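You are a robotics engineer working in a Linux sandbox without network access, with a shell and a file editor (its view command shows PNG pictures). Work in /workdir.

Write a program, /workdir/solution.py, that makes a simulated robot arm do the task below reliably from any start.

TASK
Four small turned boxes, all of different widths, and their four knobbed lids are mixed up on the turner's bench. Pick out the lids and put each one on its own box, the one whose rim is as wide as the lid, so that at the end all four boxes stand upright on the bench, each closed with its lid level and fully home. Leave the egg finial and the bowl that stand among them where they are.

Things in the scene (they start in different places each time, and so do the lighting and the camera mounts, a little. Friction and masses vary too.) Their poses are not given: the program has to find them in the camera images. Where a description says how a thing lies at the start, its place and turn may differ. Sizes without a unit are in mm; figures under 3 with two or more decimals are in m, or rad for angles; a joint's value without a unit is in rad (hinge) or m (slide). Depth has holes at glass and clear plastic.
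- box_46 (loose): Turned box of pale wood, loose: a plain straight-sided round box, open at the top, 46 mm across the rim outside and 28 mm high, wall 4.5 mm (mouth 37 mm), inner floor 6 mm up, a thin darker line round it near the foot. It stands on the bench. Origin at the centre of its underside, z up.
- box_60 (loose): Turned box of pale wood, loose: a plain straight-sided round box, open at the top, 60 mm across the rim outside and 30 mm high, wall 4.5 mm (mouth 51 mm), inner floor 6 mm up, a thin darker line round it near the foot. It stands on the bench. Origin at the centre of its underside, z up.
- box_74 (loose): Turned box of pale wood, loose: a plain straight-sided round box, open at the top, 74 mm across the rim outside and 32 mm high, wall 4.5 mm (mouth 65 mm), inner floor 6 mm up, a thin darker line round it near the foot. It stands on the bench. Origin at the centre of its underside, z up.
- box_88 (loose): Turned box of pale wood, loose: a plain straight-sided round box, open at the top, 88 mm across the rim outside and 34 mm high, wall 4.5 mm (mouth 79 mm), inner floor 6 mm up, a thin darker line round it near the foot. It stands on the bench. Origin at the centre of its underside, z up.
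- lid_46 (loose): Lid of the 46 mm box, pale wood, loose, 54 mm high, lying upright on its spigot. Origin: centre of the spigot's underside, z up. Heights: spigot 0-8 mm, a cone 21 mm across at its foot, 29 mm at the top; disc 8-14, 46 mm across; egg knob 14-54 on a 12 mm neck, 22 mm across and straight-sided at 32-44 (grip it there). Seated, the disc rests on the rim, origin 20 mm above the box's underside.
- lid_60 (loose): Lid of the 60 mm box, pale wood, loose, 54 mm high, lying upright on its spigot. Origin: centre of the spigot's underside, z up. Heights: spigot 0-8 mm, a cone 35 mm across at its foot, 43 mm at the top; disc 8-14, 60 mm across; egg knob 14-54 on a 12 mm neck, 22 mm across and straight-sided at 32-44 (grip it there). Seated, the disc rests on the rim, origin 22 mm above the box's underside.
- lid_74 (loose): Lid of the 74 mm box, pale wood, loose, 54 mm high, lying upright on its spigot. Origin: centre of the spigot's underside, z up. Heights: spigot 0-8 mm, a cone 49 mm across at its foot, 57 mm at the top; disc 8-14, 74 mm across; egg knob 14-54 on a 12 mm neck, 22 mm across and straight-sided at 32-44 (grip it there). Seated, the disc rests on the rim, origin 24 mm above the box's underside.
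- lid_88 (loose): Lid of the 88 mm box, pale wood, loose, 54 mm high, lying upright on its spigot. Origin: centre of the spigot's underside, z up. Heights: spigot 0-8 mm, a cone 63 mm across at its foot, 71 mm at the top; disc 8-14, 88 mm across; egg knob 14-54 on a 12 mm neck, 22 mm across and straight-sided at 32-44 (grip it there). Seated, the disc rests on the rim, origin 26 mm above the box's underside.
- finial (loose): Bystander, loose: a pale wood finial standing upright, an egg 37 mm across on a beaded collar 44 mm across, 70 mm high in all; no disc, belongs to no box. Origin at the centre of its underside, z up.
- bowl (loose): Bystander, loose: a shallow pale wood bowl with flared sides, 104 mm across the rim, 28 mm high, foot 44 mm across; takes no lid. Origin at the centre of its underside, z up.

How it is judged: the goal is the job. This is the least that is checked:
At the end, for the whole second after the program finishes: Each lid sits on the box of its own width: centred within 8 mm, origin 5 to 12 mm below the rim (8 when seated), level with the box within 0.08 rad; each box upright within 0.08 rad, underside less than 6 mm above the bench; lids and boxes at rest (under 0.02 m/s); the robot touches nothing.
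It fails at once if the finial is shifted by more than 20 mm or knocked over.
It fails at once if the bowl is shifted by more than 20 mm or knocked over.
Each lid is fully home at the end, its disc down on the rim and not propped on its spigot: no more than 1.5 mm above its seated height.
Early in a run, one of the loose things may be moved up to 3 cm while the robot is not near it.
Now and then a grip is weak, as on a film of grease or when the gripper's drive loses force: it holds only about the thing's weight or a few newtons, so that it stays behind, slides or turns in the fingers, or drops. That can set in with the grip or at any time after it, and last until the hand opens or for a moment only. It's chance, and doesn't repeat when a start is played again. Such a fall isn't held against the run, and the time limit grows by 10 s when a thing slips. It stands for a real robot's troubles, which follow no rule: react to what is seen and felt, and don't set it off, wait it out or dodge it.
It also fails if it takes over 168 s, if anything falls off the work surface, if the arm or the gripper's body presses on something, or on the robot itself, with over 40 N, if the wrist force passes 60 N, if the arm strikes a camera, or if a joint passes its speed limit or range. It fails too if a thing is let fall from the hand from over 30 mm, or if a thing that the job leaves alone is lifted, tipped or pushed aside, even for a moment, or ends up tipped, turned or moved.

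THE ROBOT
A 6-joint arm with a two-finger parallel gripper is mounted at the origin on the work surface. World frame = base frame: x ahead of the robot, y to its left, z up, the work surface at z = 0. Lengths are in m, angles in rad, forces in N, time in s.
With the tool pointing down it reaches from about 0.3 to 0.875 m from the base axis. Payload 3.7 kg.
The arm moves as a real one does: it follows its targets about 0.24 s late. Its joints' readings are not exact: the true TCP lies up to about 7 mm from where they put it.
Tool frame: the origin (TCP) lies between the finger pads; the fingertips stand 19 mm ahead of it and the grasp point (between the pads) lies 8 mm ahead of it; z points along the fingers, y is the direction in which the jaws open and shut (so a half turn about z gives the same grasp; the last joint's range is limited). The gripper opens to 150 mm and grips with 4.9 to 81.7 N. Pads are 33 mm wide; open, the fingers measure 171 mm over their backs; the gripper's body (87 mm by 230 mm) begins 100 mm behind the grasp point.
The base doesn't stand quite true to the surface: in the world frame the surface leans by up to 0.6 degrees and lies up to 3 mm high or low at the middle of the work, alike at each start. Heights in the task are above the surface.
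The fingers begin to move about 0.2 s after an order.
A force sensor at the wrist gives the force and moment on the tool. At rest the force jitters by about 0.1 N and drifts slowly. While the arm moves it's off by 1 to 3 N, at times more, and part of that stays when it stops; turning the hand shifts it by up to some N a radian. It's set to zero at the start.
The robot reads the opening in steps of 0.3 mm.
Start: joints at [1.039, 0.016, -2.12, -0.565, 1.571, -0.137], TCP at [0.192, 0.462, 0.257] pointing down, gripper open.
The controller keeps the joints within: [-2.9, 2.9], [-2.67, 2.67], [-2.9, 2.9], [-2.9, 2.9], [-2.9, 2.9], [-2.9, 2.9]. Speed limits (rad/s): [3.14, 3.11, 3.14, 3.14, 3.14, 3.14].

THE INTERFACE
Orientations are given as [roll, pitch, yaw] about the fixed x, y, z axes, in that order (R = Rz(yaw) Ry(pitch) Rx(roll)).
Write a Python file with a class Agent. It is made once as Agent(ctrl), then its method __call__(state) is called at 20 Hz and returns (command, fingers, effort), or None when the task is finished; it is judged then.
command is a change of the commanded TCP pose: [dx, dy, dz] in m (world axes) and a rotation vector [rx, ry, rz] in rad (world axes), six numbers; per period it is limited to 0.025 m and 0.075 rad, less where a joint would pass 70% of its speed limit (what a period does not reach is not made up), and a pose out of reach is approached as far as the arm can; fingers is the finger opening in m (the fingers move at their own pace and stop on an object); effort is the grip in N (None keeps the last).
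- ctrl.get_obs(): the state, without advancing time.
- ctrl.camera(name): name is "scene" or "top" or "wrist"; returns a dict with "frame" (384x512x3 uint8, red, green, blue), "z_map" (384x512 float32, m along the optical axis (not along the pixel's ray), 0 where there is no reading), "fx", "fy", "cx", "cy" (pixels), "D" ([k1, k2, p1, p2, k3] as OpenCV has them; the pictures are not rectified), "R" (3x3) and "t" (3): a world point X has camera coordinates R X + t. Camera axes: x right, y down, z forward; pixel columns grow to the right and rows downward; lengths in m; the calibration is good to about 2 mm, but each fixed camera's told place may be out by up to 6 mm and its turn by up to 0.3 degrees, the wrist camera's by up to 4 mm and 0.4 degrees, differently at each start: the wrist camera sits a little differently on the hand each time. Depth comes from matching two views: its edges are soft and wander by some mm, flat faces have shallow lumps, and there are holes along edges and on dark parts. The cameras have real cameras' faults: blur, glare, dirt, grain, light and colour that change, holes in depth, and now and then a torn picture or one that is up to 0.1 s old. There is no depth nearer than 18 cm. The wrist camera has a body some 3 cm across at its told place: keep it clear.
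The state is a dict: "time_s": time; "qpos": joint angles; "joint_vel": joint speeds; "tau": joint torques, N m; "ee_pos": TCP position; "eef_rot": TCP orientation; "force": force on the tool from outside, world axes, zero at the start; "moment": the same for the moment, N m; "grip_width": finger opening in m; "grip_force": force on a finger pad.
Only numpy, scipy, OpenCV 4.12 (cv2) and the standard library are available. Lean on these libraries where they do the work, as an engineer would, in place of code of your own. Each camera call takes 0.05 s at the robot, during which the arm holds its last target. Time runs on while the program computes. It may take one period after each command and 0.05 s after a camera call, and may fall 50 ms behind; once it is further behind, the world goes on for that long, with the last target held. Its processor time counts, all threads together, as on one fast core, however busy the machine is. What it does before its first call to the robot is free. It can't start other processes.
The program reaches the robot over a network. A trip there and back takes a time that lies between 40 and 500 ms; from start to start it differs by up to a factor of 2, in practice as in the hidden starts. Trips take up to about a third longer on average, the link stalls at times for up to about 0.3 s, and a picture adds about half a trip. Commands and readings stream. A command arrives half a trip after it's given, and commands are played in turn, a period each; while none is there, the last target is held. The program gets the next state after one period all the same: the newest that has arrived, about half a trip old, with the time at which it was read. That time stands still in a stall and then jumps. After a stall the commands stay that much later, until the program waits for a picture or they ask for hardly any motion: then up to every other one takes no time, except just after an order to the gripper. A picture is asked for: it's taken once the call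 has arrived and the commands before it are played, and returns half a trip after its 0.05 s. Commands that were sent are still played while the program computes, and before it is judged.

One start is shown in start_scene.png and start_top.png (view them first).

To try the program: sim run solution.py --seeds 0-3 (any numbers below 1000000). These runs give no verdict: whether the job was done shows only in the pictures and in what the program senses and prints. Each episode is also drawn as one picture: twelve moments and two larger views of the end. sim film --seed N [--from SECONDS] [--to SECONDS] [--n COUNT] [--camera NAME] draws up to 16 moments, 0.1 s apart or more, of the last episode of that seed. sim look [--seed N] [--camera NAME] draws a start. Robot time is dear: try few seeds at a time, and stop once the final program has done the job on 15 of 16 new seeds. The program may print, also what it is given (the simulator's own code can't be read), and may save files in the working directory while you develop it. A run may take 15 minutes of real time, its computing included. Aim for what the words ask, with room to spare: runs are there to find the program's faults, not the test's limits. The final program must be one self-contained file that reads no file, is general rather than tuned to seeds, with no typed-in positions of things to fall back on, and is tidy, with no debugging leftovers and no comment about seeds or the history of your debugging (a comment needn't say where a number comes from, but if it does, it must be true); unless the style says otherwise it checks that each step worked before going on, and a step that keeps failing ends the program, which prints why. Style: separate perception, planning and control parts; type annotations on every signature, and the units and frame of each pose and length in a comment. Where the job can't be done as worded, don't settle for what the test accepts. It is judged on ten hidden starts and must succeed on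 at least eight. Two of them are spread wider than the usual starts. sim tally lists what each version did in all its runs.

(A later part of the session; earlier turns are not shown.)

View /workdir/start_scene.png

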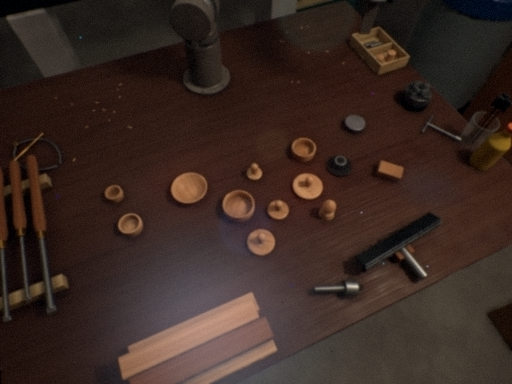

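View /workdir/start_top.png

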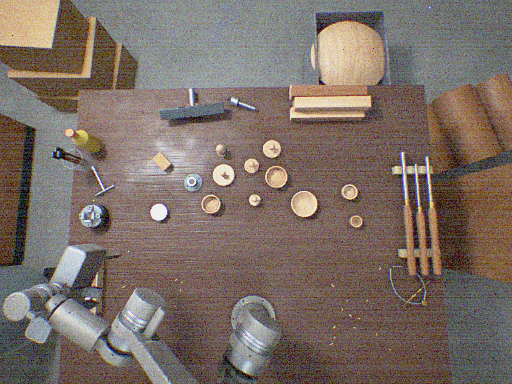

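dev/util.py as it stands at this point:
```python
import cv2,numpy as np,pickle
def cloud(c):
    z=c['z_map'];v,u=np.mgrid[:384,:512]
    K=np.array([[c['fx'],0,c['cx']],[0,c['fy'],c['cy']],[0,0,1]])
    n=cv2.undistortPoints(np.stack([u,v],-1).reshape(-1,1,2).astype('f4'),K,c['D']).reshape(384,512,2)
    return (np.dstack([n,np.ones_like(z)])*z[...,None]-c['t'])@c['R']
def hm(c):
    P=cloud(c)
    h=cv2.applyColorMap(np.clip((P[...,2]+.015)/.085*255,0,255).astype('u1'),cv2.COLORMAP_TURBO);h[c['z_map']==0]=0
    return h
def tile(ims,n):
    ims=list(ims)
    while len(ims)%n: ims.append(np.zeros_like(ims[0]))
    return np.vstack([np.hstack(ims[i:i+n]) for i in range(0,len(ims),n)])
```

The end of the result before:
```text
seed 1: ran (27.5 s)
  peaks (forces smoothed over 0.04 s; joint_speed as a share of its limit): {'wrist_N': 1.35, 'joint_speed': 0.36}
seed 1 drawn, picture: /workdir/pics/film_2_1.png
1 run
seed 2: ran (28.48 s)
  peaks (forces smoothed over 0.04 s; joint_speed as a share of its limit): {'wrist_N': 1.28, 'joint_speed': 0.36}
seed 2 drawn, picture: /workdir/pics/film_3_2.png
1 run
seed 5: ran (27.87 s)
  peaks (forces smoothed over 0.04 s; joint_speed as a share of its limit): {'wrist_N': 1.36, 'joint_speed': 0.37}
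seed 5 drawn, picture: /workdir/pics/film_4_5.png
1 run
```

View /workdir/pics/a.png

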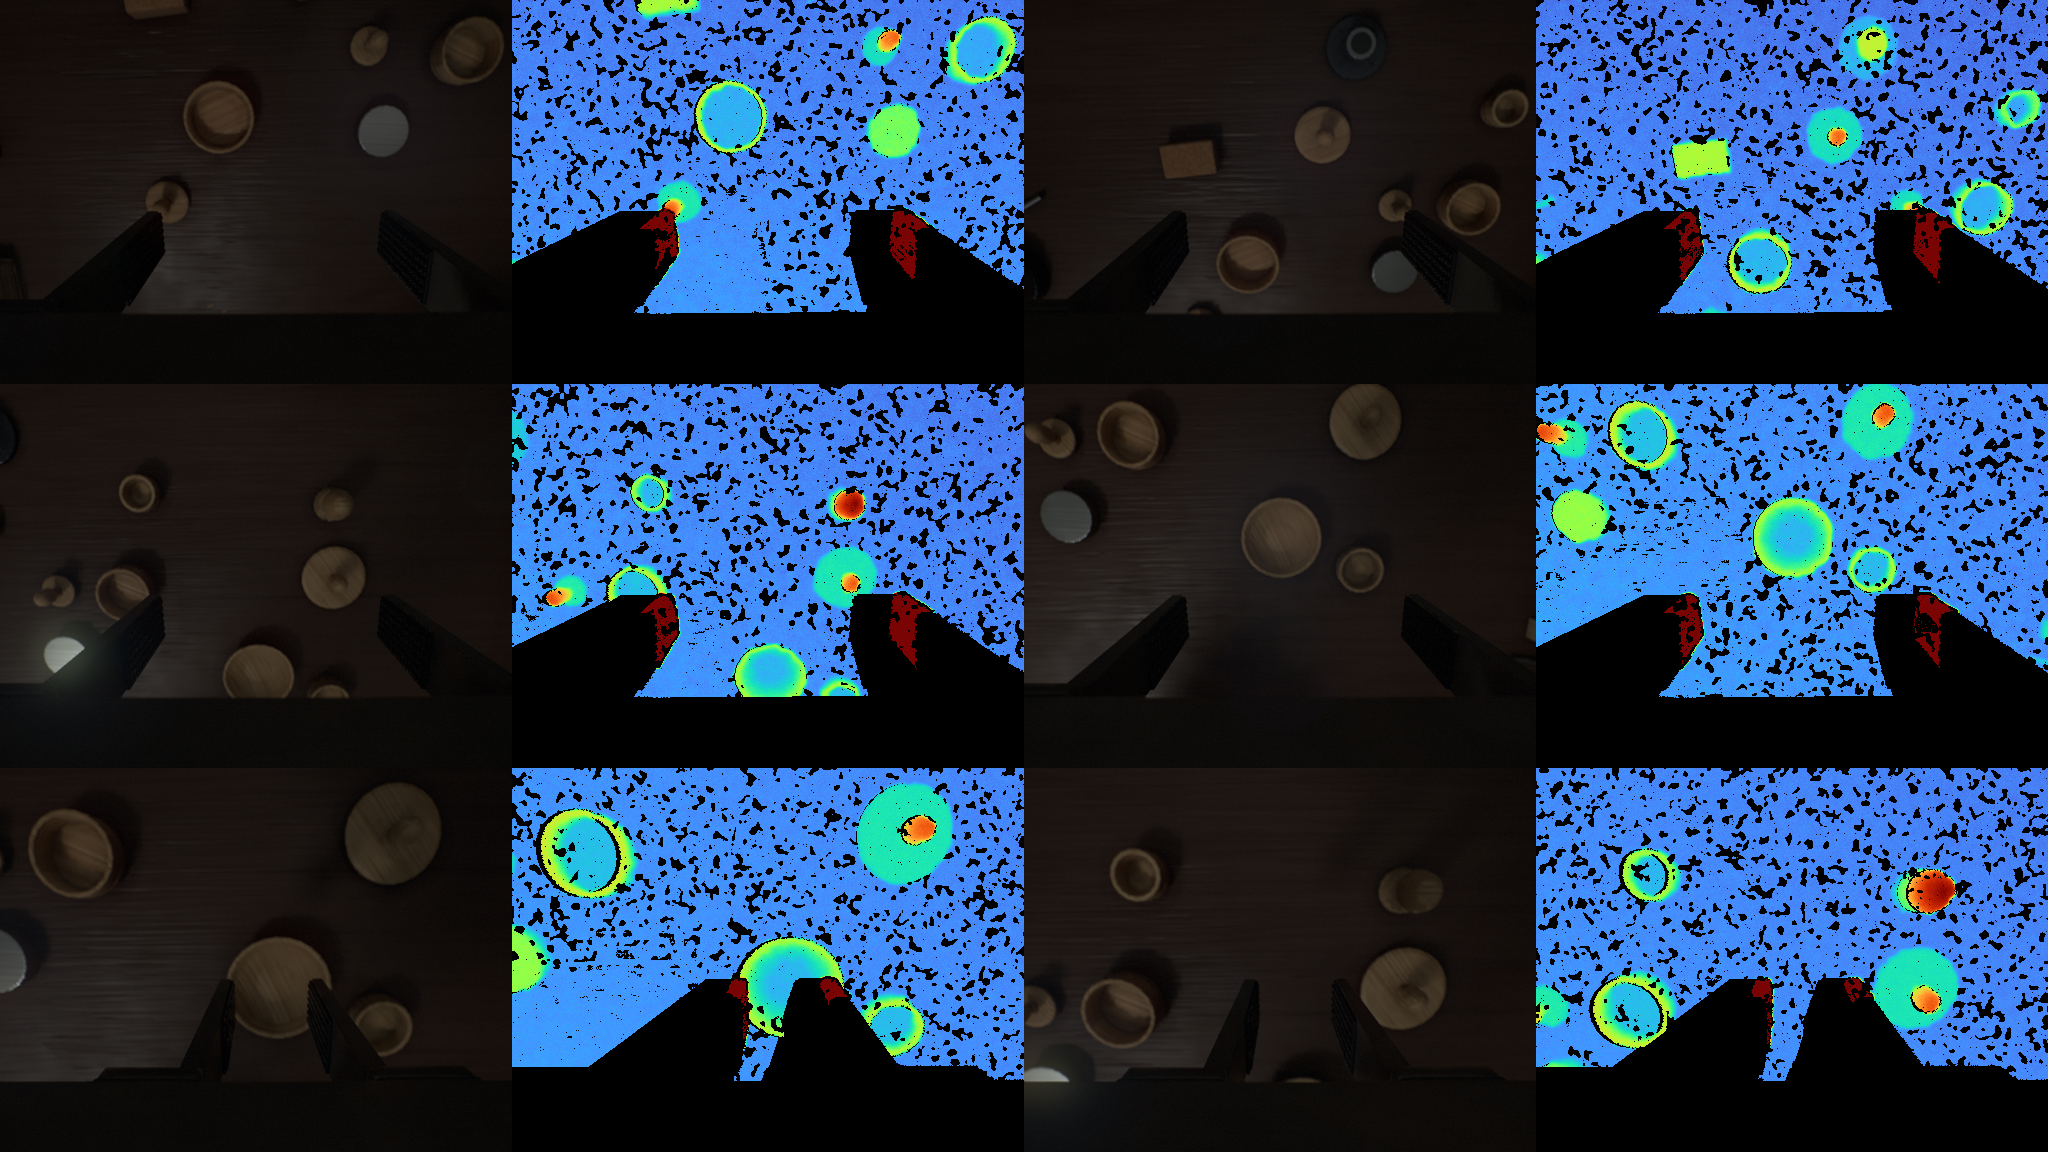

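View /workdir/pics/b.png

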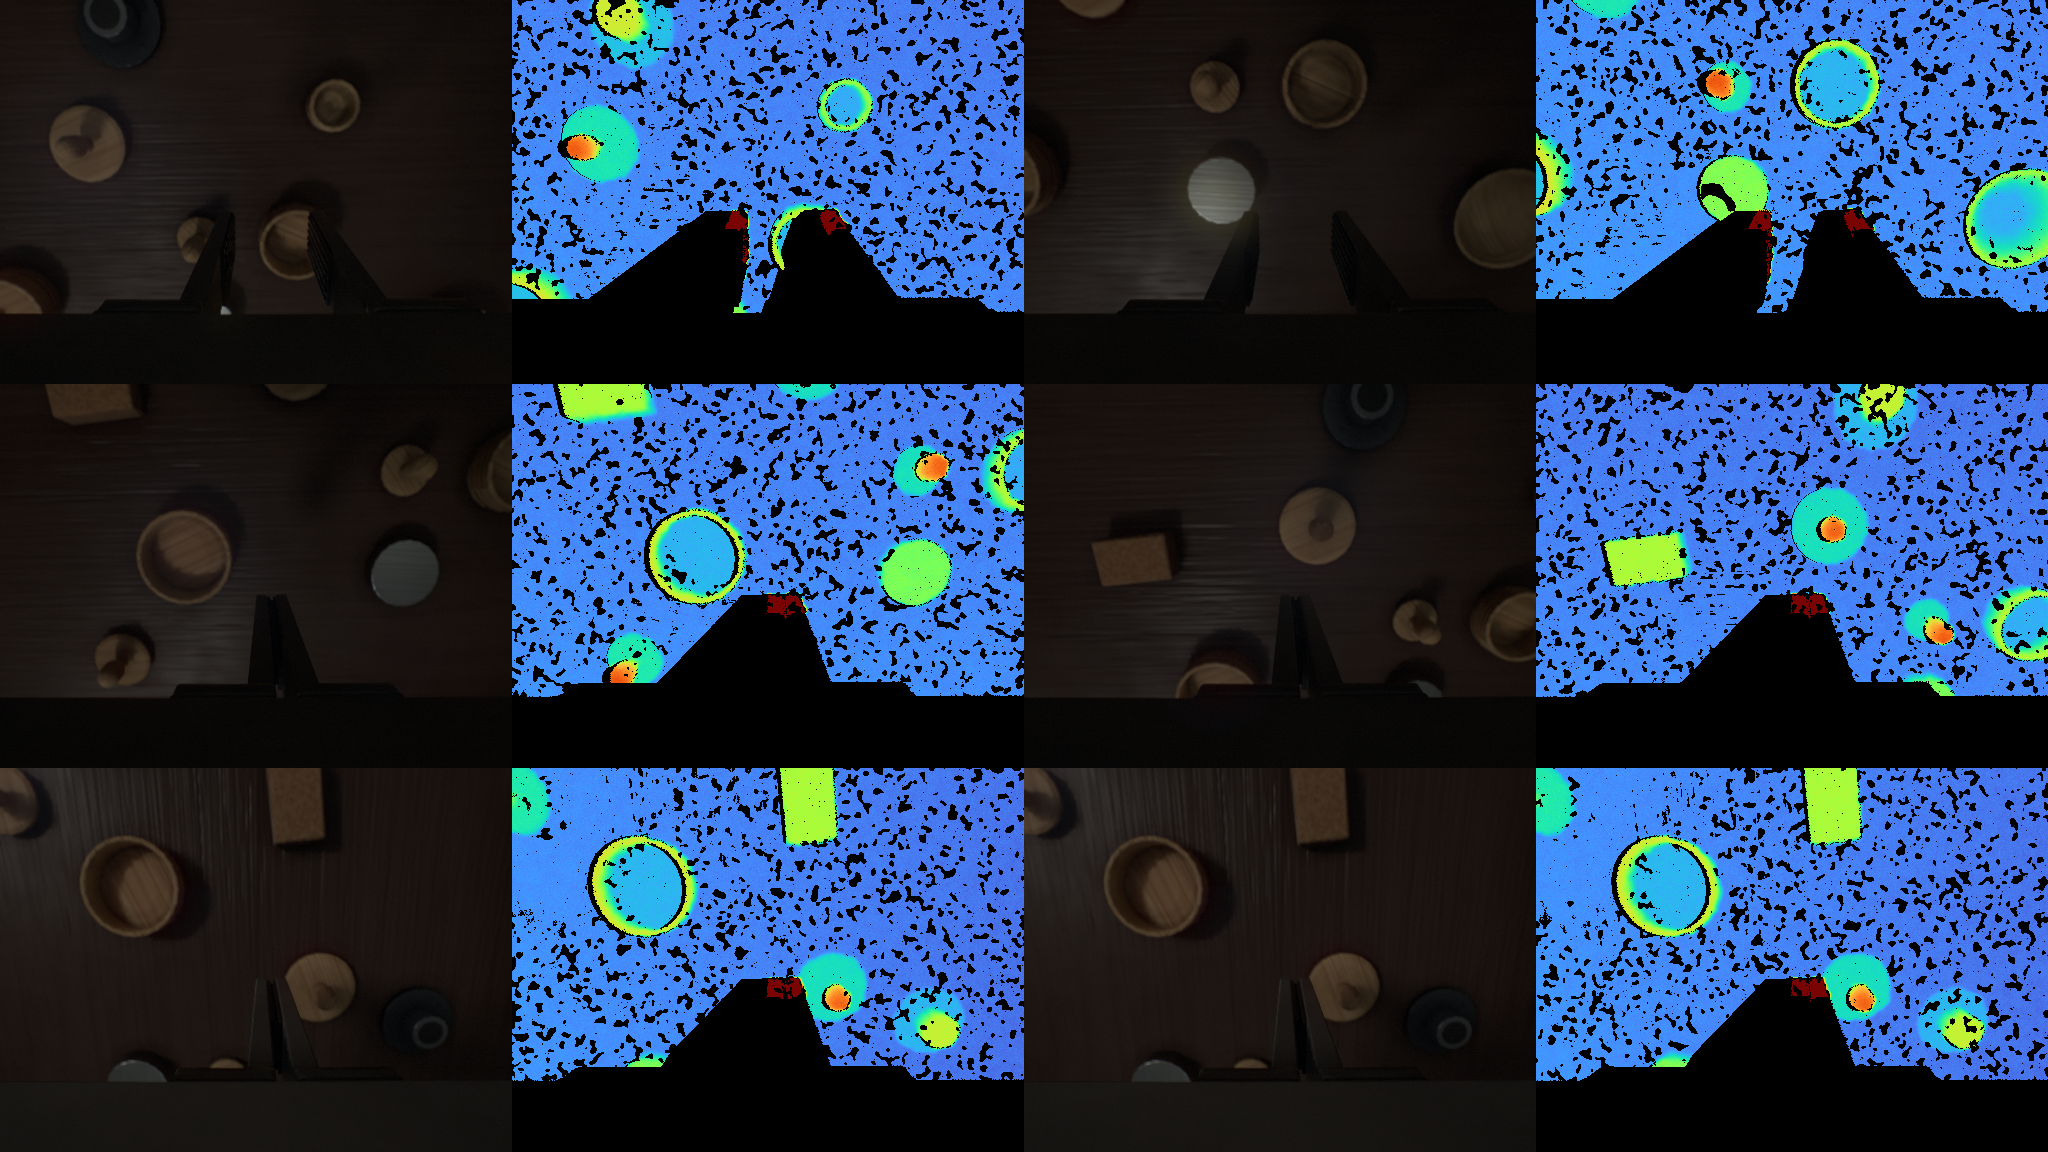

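```bash
cd /workdir/dev; python3 -c "
from util import *
from scipy.spatial.transform import Rotation as Ro
np.set_printoptions(precision=4,suppress=True,linewidth=200)
r=[]
for s in (1,2,5):
  log,pics=pickle.load(open('../data/s%d.pkl'%s,'rb'))
  if s>1:
    for i in (2,4,7,9,10,11): r+=[pics[i][1]['frame'][...,::-1],hm(pics[i][1])] if i!=9 and i!=11 else []
  for n,c,st,p in pics[2:]:
    R=Ro.from_euler('xyz',st['eef_rot']).as_matrix()
    C=-c['R'].T@c['t']
    P=cloud(c)[c['z_map']>.2];P=P[abs(P[:,2])<.012]
    for _ in range(4):
      A=np.c_[P[:,:2]-C[:2],np.ones(len(P))];k=np.linalg.lstsq(A,P[:,2],rcond=None)[0];e=P[:,2]-A@k;P=P[abs(e)<2.5*e.std()]
    print('%.2f'%st['time_s'],R.T@(C-st['ee_pos']),Ro.from_matrix(R.T@c['R'].T).as_rotvec(),'err',(st['ee_pos']-p)*1e3,'plane',k*1e3,'%.2f'%(e.std()*1e3),st['force'].round(1))
  if s==2:
    for st,p in log[28:75]: print('%.3f'%st['time_s'],st['ee_pos'],p,st['force'].round(1))
cv2.imwrite('../pics/a.png',tile(r,4))
"
```

View /workdir/pics/a.png

```text
3.17 [ 0.0799 -0.0124 -0.1889] [-0.1926 -0.1921  1.5625] err [0.2569 0.4534 0.6476] plane [-8.0634  0.8931 -0.8215] 0.88 [-1.7  0.1 -0.1]
5.36 [ 0.0799 -0.0124 -0.1889] [-0.1927 -0.192   1.5625] err [0.2399 0.4289 0.658 ] plane [-7.8658  1.5994 -1.8624] 0.89 [-1.7  0.1  0.1]
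8.52 [ 0.0799 -0.0124 -0.1889] [-0.1927 -0.1921  1.5625] err [0.2714 0.4869 0.6334] plane [-4.5051  3.8059 -0.3765] 0.88 [-1.7 -0.   0.2]
10.71 [ 0.0799 -0.0124 -0.1888] [-0.1927 -0.1922  1.5625] err [0.3014 0.4386 0.6287] plane [-3.2346  3.8677  0.8182] 0.88 [-1.4 -0.  -0. ]
12.53 [ 0.0799 -0.0124 -0.1889] [-0.1926 -0.192   1.5626] err [0.2964 0.4398 0.713 ] plane [-3.7541  3.7766  0.5786] 0.74 [-1.7 -0.2  0.1]
14.43 [ 0.0799 -0.0124 -0.1889] [-0.1927 -0.1921  1.5626] err [0.2121 0.4393 0.6332] plane [-4.8249  3.7069 -0.391 ] 0.73 [-1.6  0.  -0.2]
16.61 [ 0.0799 -0.0124 -0.1889] [-0.1927 -0.1922  1.5626] err [0.2604 0.389  0.6276] plane [-6.215   3.0188 -0.9621] 0.73 [-1.7 -0.2 -0. ]
18.52 [ 0.0799 -0.0124 -0.1888] [-0.1927 -0.1922  1.5625] err [0.3077 0.4128 0.6379] plane [-5.9981  3.142   0.0032] 0.73 [-1.6  0.   0.2]
20.71 [ 0.0799 -0.0124 -0.1889] [-0.1927 -0.1922  1.5626] err [0.2672 0.4035 0.6416] plane [-7.9142  1.2977 -0.8631] 0.73 [-1.4 -0.1 -0.2]
22.63 [ 0.0799 -0.0124 -0.1889] [-0.1927 -0.1921  1.5625] err [0.2184 0.4183 0.634 ] plane [-7.7807  1.6359 -1.7595] 0.74 [-1.7 -0.1  0.1]
25.91 [ 0.0799 -0.0124 -0.1889] [-0.1927 -0.1922  1.5625] err [0.2354 0.4376 0.5426] plane [-8.3624 -0.2182 -1.0971] 0.74 [0.6 0.5 0. ]
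26.14 [ 0.0799 -0.0124 -0.1888] [-0.1926 -0.1922  1.5625] err [0.2431 0.4333 0.5474] plane [-8.3449 -0.3873 -1.0961] 0.74 [ 0.6  0.5 -0. ]
3.38 [ 0.0799 -0.0125 -0.1889] [-0.1926 -0.1922  1.5624] err [0.2517 0.4499 0.6369] plane [-6.2573 -3.6356  1.2547] 0.87 [-0.5 -0.4  0.1]
5.56 [ 0.0798 -0.0124 -0.1889] [-0.1927 -0.192   1.5625] err [0.2369 0.4265 0.6396] plane [-6.0058 -3.0389  0.2308] 0.88 [-0.7 -0.3  0.1]
8.77 [ 0.0799 -0.0125 -0.1889] [-0.1927 -0.1921  1.5625] err [0.274  0.4722 0.6414] plane [-2.5701 -0.8364  1.7324] 0.88 [-0.6 -0.4 -0.1]
11.03 [ 0.0799 -0.0124 -0.1888] [-0.1927 -0.1922  1.5625] err [0.2946 0.4392 0.6252] plane [-1.2807 -0.7775  2.8989] 0.87 [-0.4 -0.3  0.1]
12.88 [ 0.0799 -0.0124 -0.1889] [-0.1926 -0.192   1.5626] err [0.307  0.446  0.7142] plane [-2.035  -0.7642  1.834 ] 0.73 [-0.5 -0.4  0.1]
14.85 [ 0.0798 -0.0124 -0.1889] [-0.1927 -0.1922  1.5626] err [0.2278 0.4351 0.6397] plane [-2.8071 -0.8483  0.86  ] 0.74 [-0.6 -0.3 -0.1]
17.16 [ 0.0799 -0.0124 -0.1889] [-0.1927 -0.1922  1.5626] err [0.2642 0.4063 0.6275] plane [-4.5039 -1.6439  0.298 ] 0.74 [-0.5 -0.5 -0. ]
19.22 [ 0.0799 -0.0124 -0.1888] [-0.1927 -0.1922  1.5625] err [0.2906 0.4106 0.6384] plane [-4.2025 -1.4106  1.2592] 0.72 [-0.5 -0.3 -0.2]
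21.44 [ 0.0799 -0.0124 -0.1889] [-0.1926 -0.1921  1.5626] err [0.2638 0.415  0.6332] plane [-5.9566 -3.2523  0.3831] 0.72 [-0.5 -0.4 -0.2]
23.44 [ 0.0798 -0.0124 -0.1889] [-0.1927 -0.1921  1.5625] err [0.2327 0.412  0.6302] plane [-5.9604 -2.8665 -0.5057] 0.73 [-0.8 -0.4  0.3]
26.79 [ 0.0799 -0.0124 -0.1889] [-0.1927 -0.1922  1.5626] err [0.2393 0.4362 0.5389] plane [-3.7995  1.6133  0.1834] 0.73 [-0.1 -0.   0.1]
27.08 [ 0.0799 -0.0124 -0.1889] [-0.1927 -0.1922  1.5625] err [0.2492 0.4297 0.5449] plane [-3.7802  1.6917  0.1831] 0.73 [0.  0.1 0. ]
1.958 [0.3071 0.2884 0.2456] [0.3495 0.2208 0.2401] [-1.6 -0.6  0.5]
2.008 [0.3138 0.2781 0.2449] [0.35 0.22 0.24] [-2.9  0.9 -1.4]
2.058 [0.32   0.2684 0.2442] [0.35 0.22 0.24] [ 0.7 -2.3 -1.4]
2.108 [0.3257 0.2594 0.2435] [0.35 0.22 0.24] [ 0.7 -1.5 -1.8]
2.133 [0.3284 0.2552 0.2432] [0.35 0.22 0.24] [-0.1  0.2 -0.7]
2.183 [0.3333 0.2475 0.2426] [0.35 0.22 0.24] [ 0.9  2.1 -0.4]
2.258 [0.3393 0.2377 0.2419] [0.35 0.22 0.24] [-0.3 -0.7  0.1]
2.283 [0.341  0.235  0.2417] [0.35 0.22 0.24] [ 1.5 -1.3 -0.4]
2.342 [0.3442 0.2299 0.2414] [0.35 0.22 0.24] [-0.1 -0.7 -0. ]
2.392 [0.3461 0.2268 0.2412] [0.35 0.22 0.24] [-1.1 -0.4 -0.1]
2.442 [0.3475 0.2248 0.2412] [0.35 0.22 0.24] [-1.  -0.9 -0. ]
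2.508 [0.3485 0.2232 0.2412] [0.35 0.22 0.24] [-0.2 -0.5  0.1]
2.558 [0.349  0.2224 0.2412] [0.35 0.22 0.24] [-0.4 -0.5  0.2]
2.592 [0.3493 0.2221 0.2412] [0.35 0.22 0.24] [-0.4 -0.2 -0. ]
2.650 [0.3495 0.2217 0.2412] [0.35 0.22 0.24] [-0.4 -0.2 -0.3]
2.700 [0.3497 0.2214 0.2412] [0.35 0.22 0.24] [-0.7 -0.5  0.1]
2.758 [0.3498 0.2212 0.2412] [0.35 0.22 0.24] [-0.4 -0.1 -0.2]
2.808 [0.3499 0.221  0.2411] [0.35 0.22 0.24] [-0.7 -0.5 -0.1]
2.858 [0.35   0.2209 0.241 ] [0.35 0.22 0.24] [-0.7 -0.2 -0.2]
2.900 [0.3501 0.2208 0.2409] [0.35 0.22 0.24] [-0.8 -0.2 -0.2]
2.950 [0.3501 0.2207 0.2408] [0.35 0.22 0.24] [-0.6 -0.6  0.1]
3.008 [0.3501 0.2207 0.2408] [0.35 0.22 0.24] [-0.5 -0.5 -0.1]
3.042 [0.3502 0.2206 0.2407] [0.3518 0.22   0.24  ] [-0.4 -0.3  0.1]
3.425 [0.3503 0.2204 0.2406] [0.3569 0.22   0.24  ] [-0.4 -0.5  0. ]
3.475 [0.3503 0.2204 0.2406] [0.3648 0.22   0.24  ] [-0.5 -0.4  0.1]
3.525 [0.3503 0.2204 0.2406] [0.3752 0.22   0.24  ] [-0.4 -0.4 -0.3]
3.558 [0.3503 0.2204 0.2406] [0.3877 0.22   0.24  ] [-0.5 -0.5 -0.2]
3.608 [0.3503 0.2204 0.2406] [0.4019 0.22   0.24  ] [-0.6 -0.4  0.2]
3.658 [0.3504 0.2204 0.2405] [0.4172 0.22   0.24  ] [-0.7 -0.4  0.1]
3.700 [0.3507 0.2203 0.2402] [0.4334 0.22   0.24  ] [-1.1 -0.7  0.1]
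3.775 [0.3539 0.2202 0.2401] [0.45 0.22 0.24] [-2.4  0.5  0.1]
3.825 [0.3585 0.2203 0.2404] [0.4666 0.22   0.24  ] [-1.7 -0.1  0.5]
3.875 [0.3653 0.2205 0.2408] [0.4828 0.22   0.24  ] [-2.   0.6  1.3]
3.925 [0.3737 0.2207 0.2411] [0.4981 0.22   0.24  ] [-0.5  0.8  1.1]
3.975 [0.3828 0.2207 0.2412] [0.5123 0.22   0.24  ] [-0.9  0.6  0. ]
4.017 [0.3912 0.2208 0.2411] [0.5248 0.22   0.24  ] [-0.5  0.5 -1.1]
4.067 [0.4026 0.2208 0.2412] [0.5352 0.22   0.24  ] [ 0.8 -1.2 -1.8]
4.117 [0.4155 0.2209 0.2413] [0.5431 0.22   0.24  ] [-1.9 -1.4  0.8]
4.175 [0.4321 0.2211 0.2415] [0.5482 0.22   0.24  ] [-4.4  0.4  0.1]
4.217 [0.4447 0.2212 0.2418] [0.55 0.22 0.24] [-0.6  0.   0.1]
4.258 [0.4576 0.2213 0.242 ] [0.55 0.22 0.24] [1.7 0.  0.5]
4.292 [0.4677 0.2213 0.242 ] [0.55 0.22 0.24] [ 0.5  0.6 -0.3]
4.342 [0.4824 0.2213 0.2419] [0.55 0.22 0.24] [ 0.6 -0.3  0. ]
4.425 [0.505  0.2211 0.2415] [0.55 0.22 0.24] [-1.3 -0.4 -0.7]
4.467 [0.5149 0.221  0.2412] [0.55 0.22 0.24] [-0.8  1.4  0.6]
4.525 [0.5266 0.2208 0.2409] [0.55 0.22 0.24] [-1.3 -0.   1. ]
4.575 [0.5342 0.2206 0.2405] [0.55 0.22 0.24] [0.8 0.3 0. ]
3.33 [ 0.0799 -0.0124 -0.1889] [-0.1927 -0.1921  1.5625] err [0.261  0.4536 0.6432] plane [-6.0194 -0.9835 -3.7529] 0.89 [ 1.1 -0.3  0.1]
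5.49 [ 0.0798 -0.0124 -0.1889] [-0.1927 -0.1921  1.5625] err [0.2326 0.4083 0.6622] plane [-5.7138 -0.4324 -4.7939] 0.91 [ 1.  -0.2 -0.2]
8.68 [ 0.0799 -0.0125 -0.1889] [-0.1927 -0.1921  1.5625] err [0.265  0.4798 0.6237] plane [-2.3745  1.8415 -3.3132] 0.91 [ 1.2 -0.1 -0. ]
10.90 [ 0.0799 -0.0124 -0.1888] [-0.1927 -0.1922  1.5624] err [0.3137 0.4343 0.6209] plane [-1.0349  1.8024 -2.1248] 0.88 [ 0.9 -0.3 -0.2]
12.72 [ 0.0799 -0.0124 -0.1889] [-0.1926 -0.192   1.5626] err [0.2995 0.4411 0.7068] plane [-1.9314  1.7688 -2.1155] 0.74 [ 1.1 -0.4  0.1]
14.69 [ 0.0798 -0.0124 -0.1889] [-0.1927 -0.1921  1.5626] err [0.223  0.4352 0.6303] plane [-2.5713  1.7059 -3.0898] 0.75 [ 1.2 -0.4 -0.2]
16.88 [ 0.0799 -0.0123 -0.1888] [-0.1927 -0.1922  1.5626] err [0.2641 0.3783 0.629 ] plane [-4.1671  1.1216 -3.5859] 0.88 [ 1.2 -0.5 -0.2]
18.81 [ 0.0799 -0.0124 -0.1889] [-0.1927 -0.1922  1.5625] err [0.3062 0.4016 0.6287] plane [-4.0803  1.1679 -2.6791] 0.74 [ 1.2 -0.3 -0. ]
21.02 [ 0.0799 -0.0124 -0.1889] [-0.1926 -0.1922  1.5626] err [0.2593 0.404  0.6262] plane [-5.7362 -0.641  -3.5356] 0.77 [ 0.9 -0.7  0.1]
22.96 [ 0.0798 -0.0124 -0.1889] [-0.1927 -0.1922  1.5625] err [0.224  0.4134 0.6361] plane [-5.7793 -0.3646 -4.4407] 0.79 [ 0.9 -0.2 -0.1]
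26.22 [ 0.0799 -0.0124 -0.1888] [-0.1927 -0.1922  1.5625] err [0.2423 0.4325 0.5445] plane [-6.298   1.9458 -3.7922] 0.79 [-0.1 -0.1  0.2]
26.51 [ 0.0799 -0.0124 -0.1889] [-0.1927 -0.1921  1.5625] err [0.2402 0.4306 0.5348] plane [-6.3005  1.8902 -3.791 ] 0.78 [-0.5 -0.3  0.1]
```

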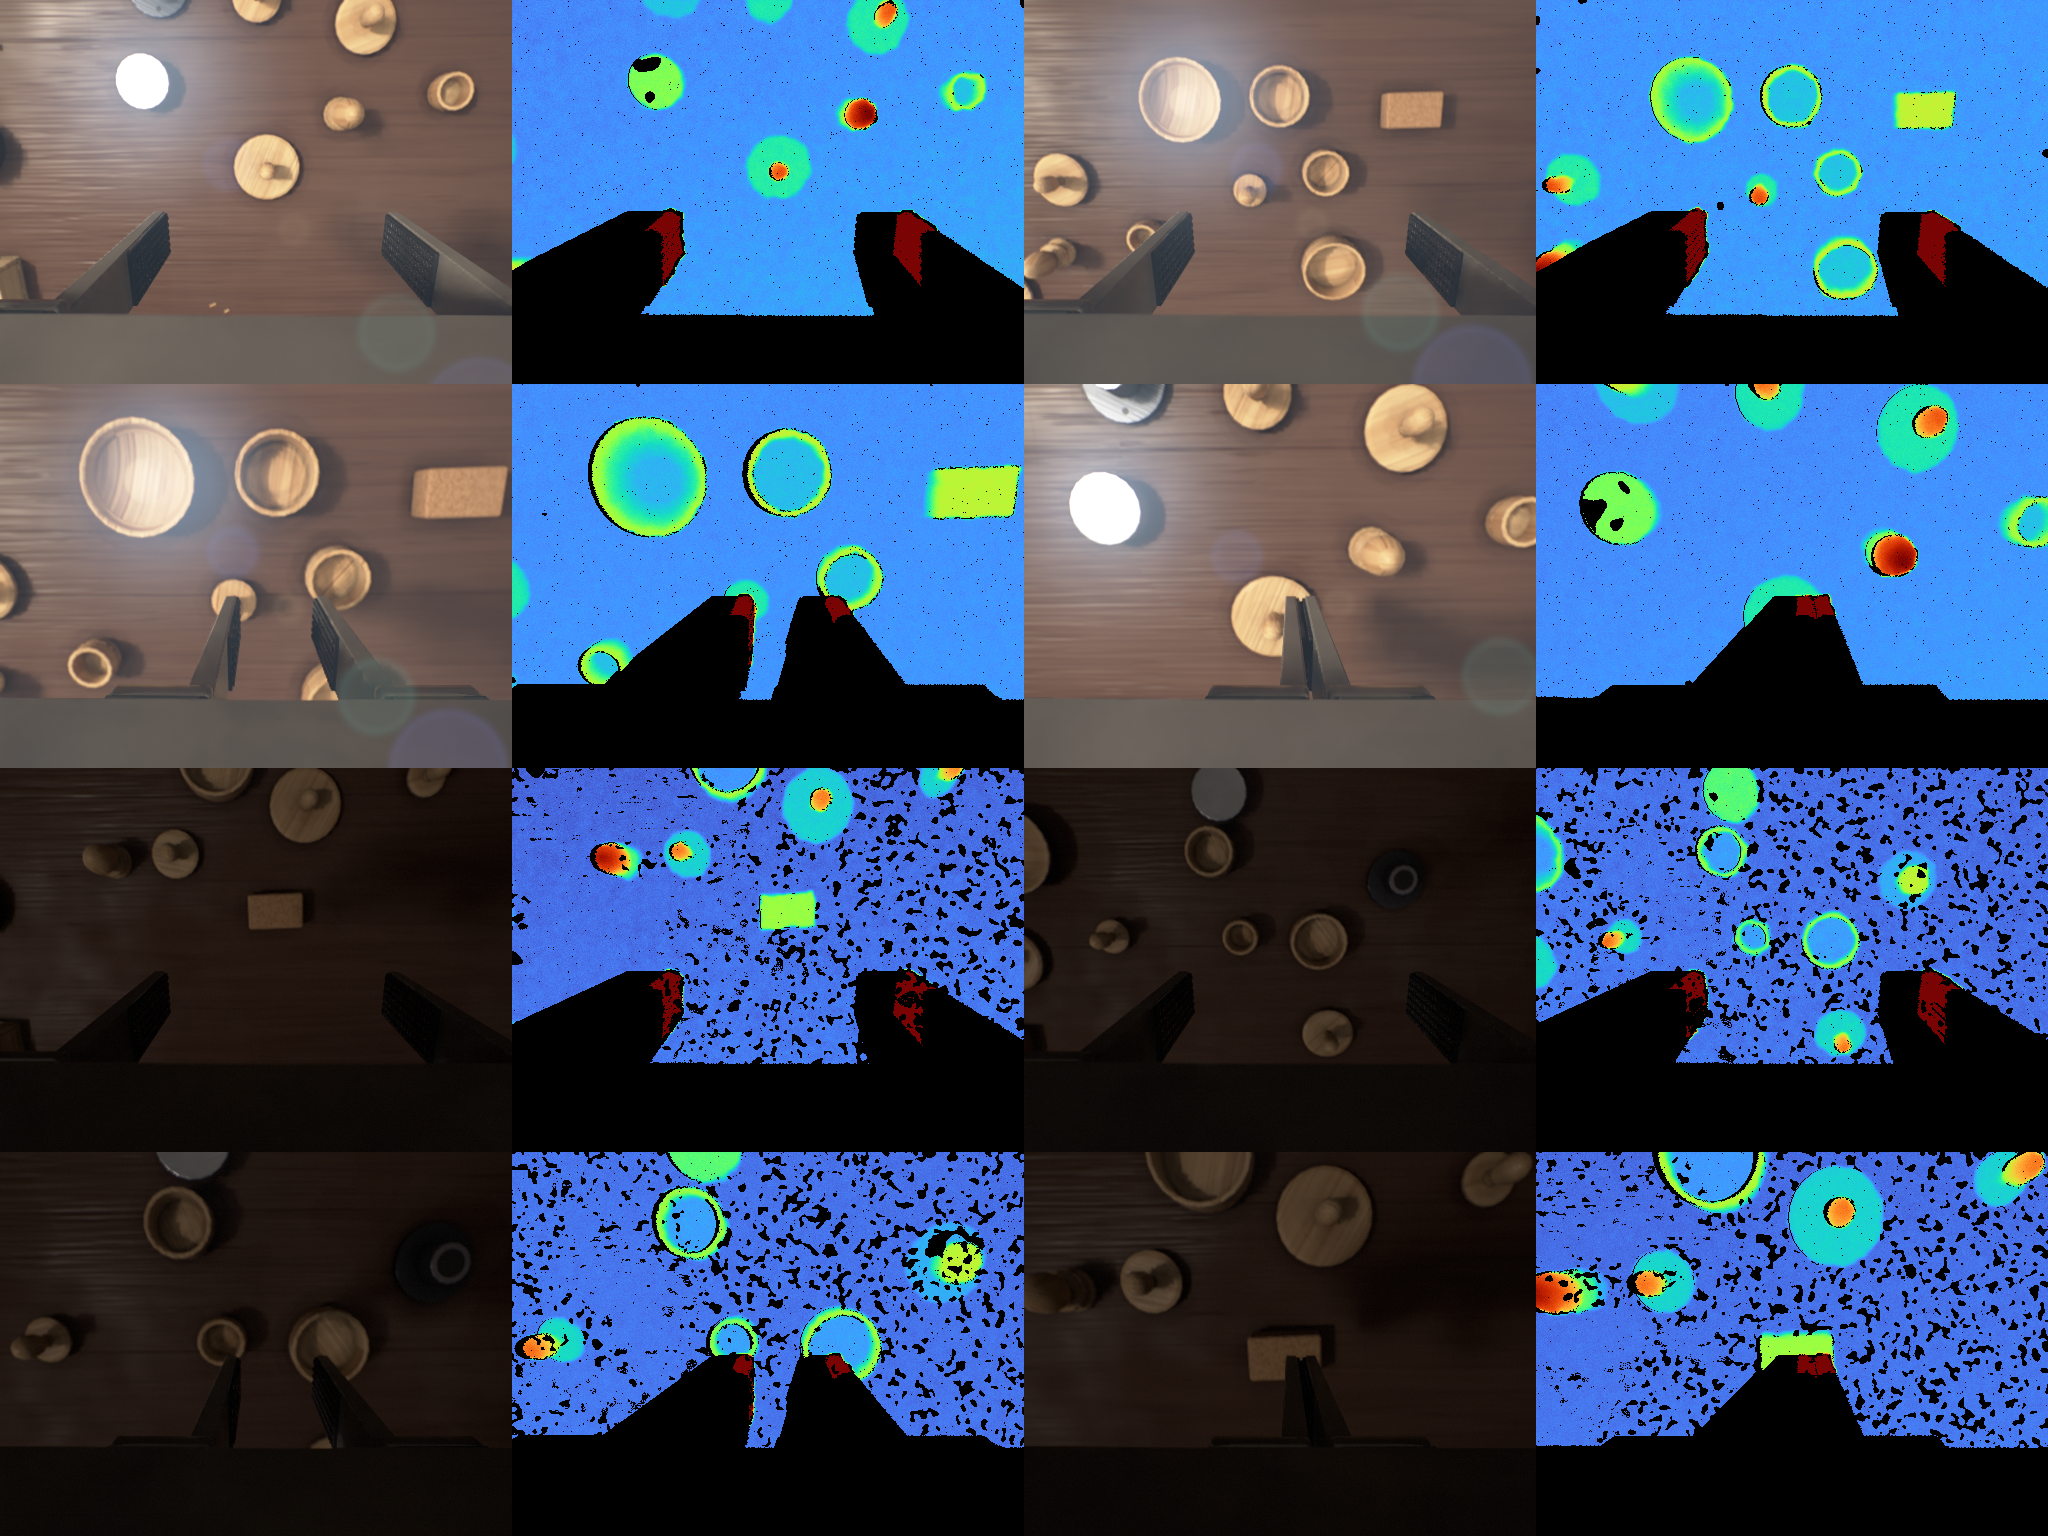

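```bash
cd /workdir/dev; cat > t1.py <<'E'
from util import *
import time
from scipy import ndimage as ni
np.set_printoptions(precision=4,suppress=True,linewidth=200)
CELL=.002;O=np.array([.15,-.6]);SH=(375,600)
def level(c):
    P=cloud(c)[c['z_map']>.24];Q=P[abs(P[:,2])<.012][::7]
    for _ in range(4):
        A=np.c_[Q[:,:2],np.ones(len(Q))];k=np.linalg.lstsq(A,Q[:,2],rcond=None)[0];e=Q[:,2]-A@k;Q=Q[abs(e)<2.5*e.std()]
    P[:,2]-=P[:,:2]@k[:2]+k[2];return P
def raster(P):
    ij=np.round((P[:,:2]-O)/CELL).astype(int);ok=(ij>=0).all(1)&(ij<SH).all(1)&(P[:,2]<.1)&(P[:,2]>-.01)
    H=np.full(SH,-1.);np.maximum.at(H,tuple(ij[ok].T),P[ok,2]);H[H<-.5]=np.nan;return H
def tops():
    T={}
    for i,d in enumerate((46,60,74,88)):
        R=d/2;h=28+2*i
        T['box%d'%d]=([0,R-4.6,R-4.5,R,R+.1],[6,6,h,h,0])
        T['lid%d'%d]=([0,5,9,11,11.1,R,R+.1],[54,53,49,44,14,14,0])
    return T
ims=[]
for s in (1,2,5):
    log,pics=pickle.load(open('../data/s%d.pkl'%s,'rb'))
    Hs=[raster(level(p[1])) for p in pics[2:6]]
    H=np.fmax.reduce(Hs)
    im=cv2.applyColorMap(np.clip((np.nan_to_num(H)+.015)/.085*255,0,255).astype('u1'),cv2.COLORMAP_TURBO);im[np.isnan(H)]=0
    V=(~np.isnan(H)).astype('f4');H0=np.nan_to_num(H).astype('f4')*1e3
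    t=time.time()
    for n,(r,z) in tops().items():
        k=int((r[-1]+6)/2);rr=np.hypot(*np.mgrid[-k:k+1,-k:k+1])*2
        T=ni.gaussian_filter(np.interp(rr-1,r,z),.8).astype('f4');W=(rr<=r[-1]+6).astype('f4')
        f=lambda a,b:cv2.filter2D(a,-1,b,borderType=cv2.BORDER_CONSTANT)
        N=f(V,W);S=f(H0**2,W)-2*f(H0,W*T)+f(V,W*T*T)
        C=np.sqrt(np.maximum(S,0)/np.maximum(N,1)/T[W>0].var());C[N<.6*W.sum()]=9
        out=[]
        for _ in range(3):
            i,j=np.unravel_index(C.argmin(),SH);out.append('%.2f (%.3f %.3f)'%(C[i,j],*(O+CELL*np.array([i,j]))));cv2.circle(C,(int(j),int(i)),15,9,-1)
            if _==0: cv2.circle(im,(int(j),int(i)),int(r[-1]/2),(255,255,255),1)
        print(s,n,out)
    print(time.time()-t)
    ims.append(im[::-1,::-1])
cv2.imwrite('../pics/a.png',cv2.resize(tile(ims,2),None,fx=1.6,fy=1.6,interpolation=cv2.INTER_NEAREST))
E
python3 t1.py
```

View /workdir/pics/a.png

```text
1 box46 ['1.05 (0.420 0.278)', '1.13 (0.384 -0.202)', '1.20 (0.638 -0.054)']
1 lid46 ['0.53 (0.602 0.178)', '0.61 (0.524 -0.310)', '0.71 (0.716 0.138)']
1 box60 ['0.98 (0.338 -0.312)', '1.11 (0.426 0.282)', '1.12 (0.380 -0.208)']
1 lid60 ['0.49 (0.602 0.178)', '0.64 (0.524 -0.310)', '0.67 (0.312 0.360)']
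1 box74 ['1.22 (0.380 -0.206)', '1.29 (0.758 0.180)', '1.30 (0.750 0.530)']
1 lid74 ['0.25 (0.602 0.178)', '0.65 (0.524 -0.310)', '0.71 (0.712 0.138)']
1 box88 ['0.98 (0.426 0.282)', '1.22 (0.382 -0.214)', '1.29 (0.752 0.196)']
1 lid88 ['0.40 (0.524 -0.310)', '0.62 (0.602 0.178)', '0.90 (0.708 0.140)']
0.27579188346862793
2 box46 ['1.05 (0.412 -0.278)', '1.09 (0.652 -0.204)', '1.12 (0.652 -0.084)']
2 lid46 ['0.23 (0.528 -0.162)', '0.52 (0.572 0.234)', '0.58 (0.362 0.222)']
2 box60 ['0.87 (0.554 -0.264)', '1.12 (0.648 -0.080)', '1.14 (0.416 -0.280)']
2 lid60 ['0.29 (0.572 0.234)', '0.53 (0.528 -0.162)', '0.60 (0.362 0.222)']
2 box74 ['0.79 (0.652 -0.204)', '1.17 (0.648 -0.092)', '1.32 (0.224 -0.562)']
2 lid74 ['0.41 (0.542 0.100)', '0.56 (0.362 0.222)', '0.60 (0.572 0.234)']
2 box88 ['1.00 (0.416 -0.280)', '1.18 (0.652 -0.084)', '1.28 (0.258 0.570)']
2 lid88 ['0.32 (0.362 0.222)', '0.66 (0.542 0.100)', '0.88 (0.586 0.356)']
0.27434873580932617
5 box46 ['0.97 (0.560 -0.152)', '1.05 (0.576 0.288)', '1.13 (0.554 -0.256)']
5 lid46 ['0.32 (0.558 0.026)', '0.57 (0.468 0.340)', '0.59 (0.524 0.174)']
5 box60 ['0.89 (0.668 -0.116)', '1.13 (0.572 0.282)', '1.14 (0.668 0.134)']
5 lid60 ['0.39 (0.468 0.340)', '0.52 (0.558 0.026)', '0.58 (0.412 -0.274)']
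5 box74 ['0.86 (0.554 -0.256)', '1.22 (0.662 0.146)', '1.27 (0.574 0.274)']
5 lid74 ['0.32 (0.414 -0.274)', '0.60 (0.468 0.340)', '0.61 (0.524 0.174)']
5 box88 ['0.81 (0.574 0.282)', '1.21 (0.670 0.140)', '1.29 (0.260 -0.548)']
5 lid88 ['0.30 (0.524 0.174)', '0.62 (0.414 -0.274)', '0.88 (0.468 0.340)']
0.27275753021240234
```

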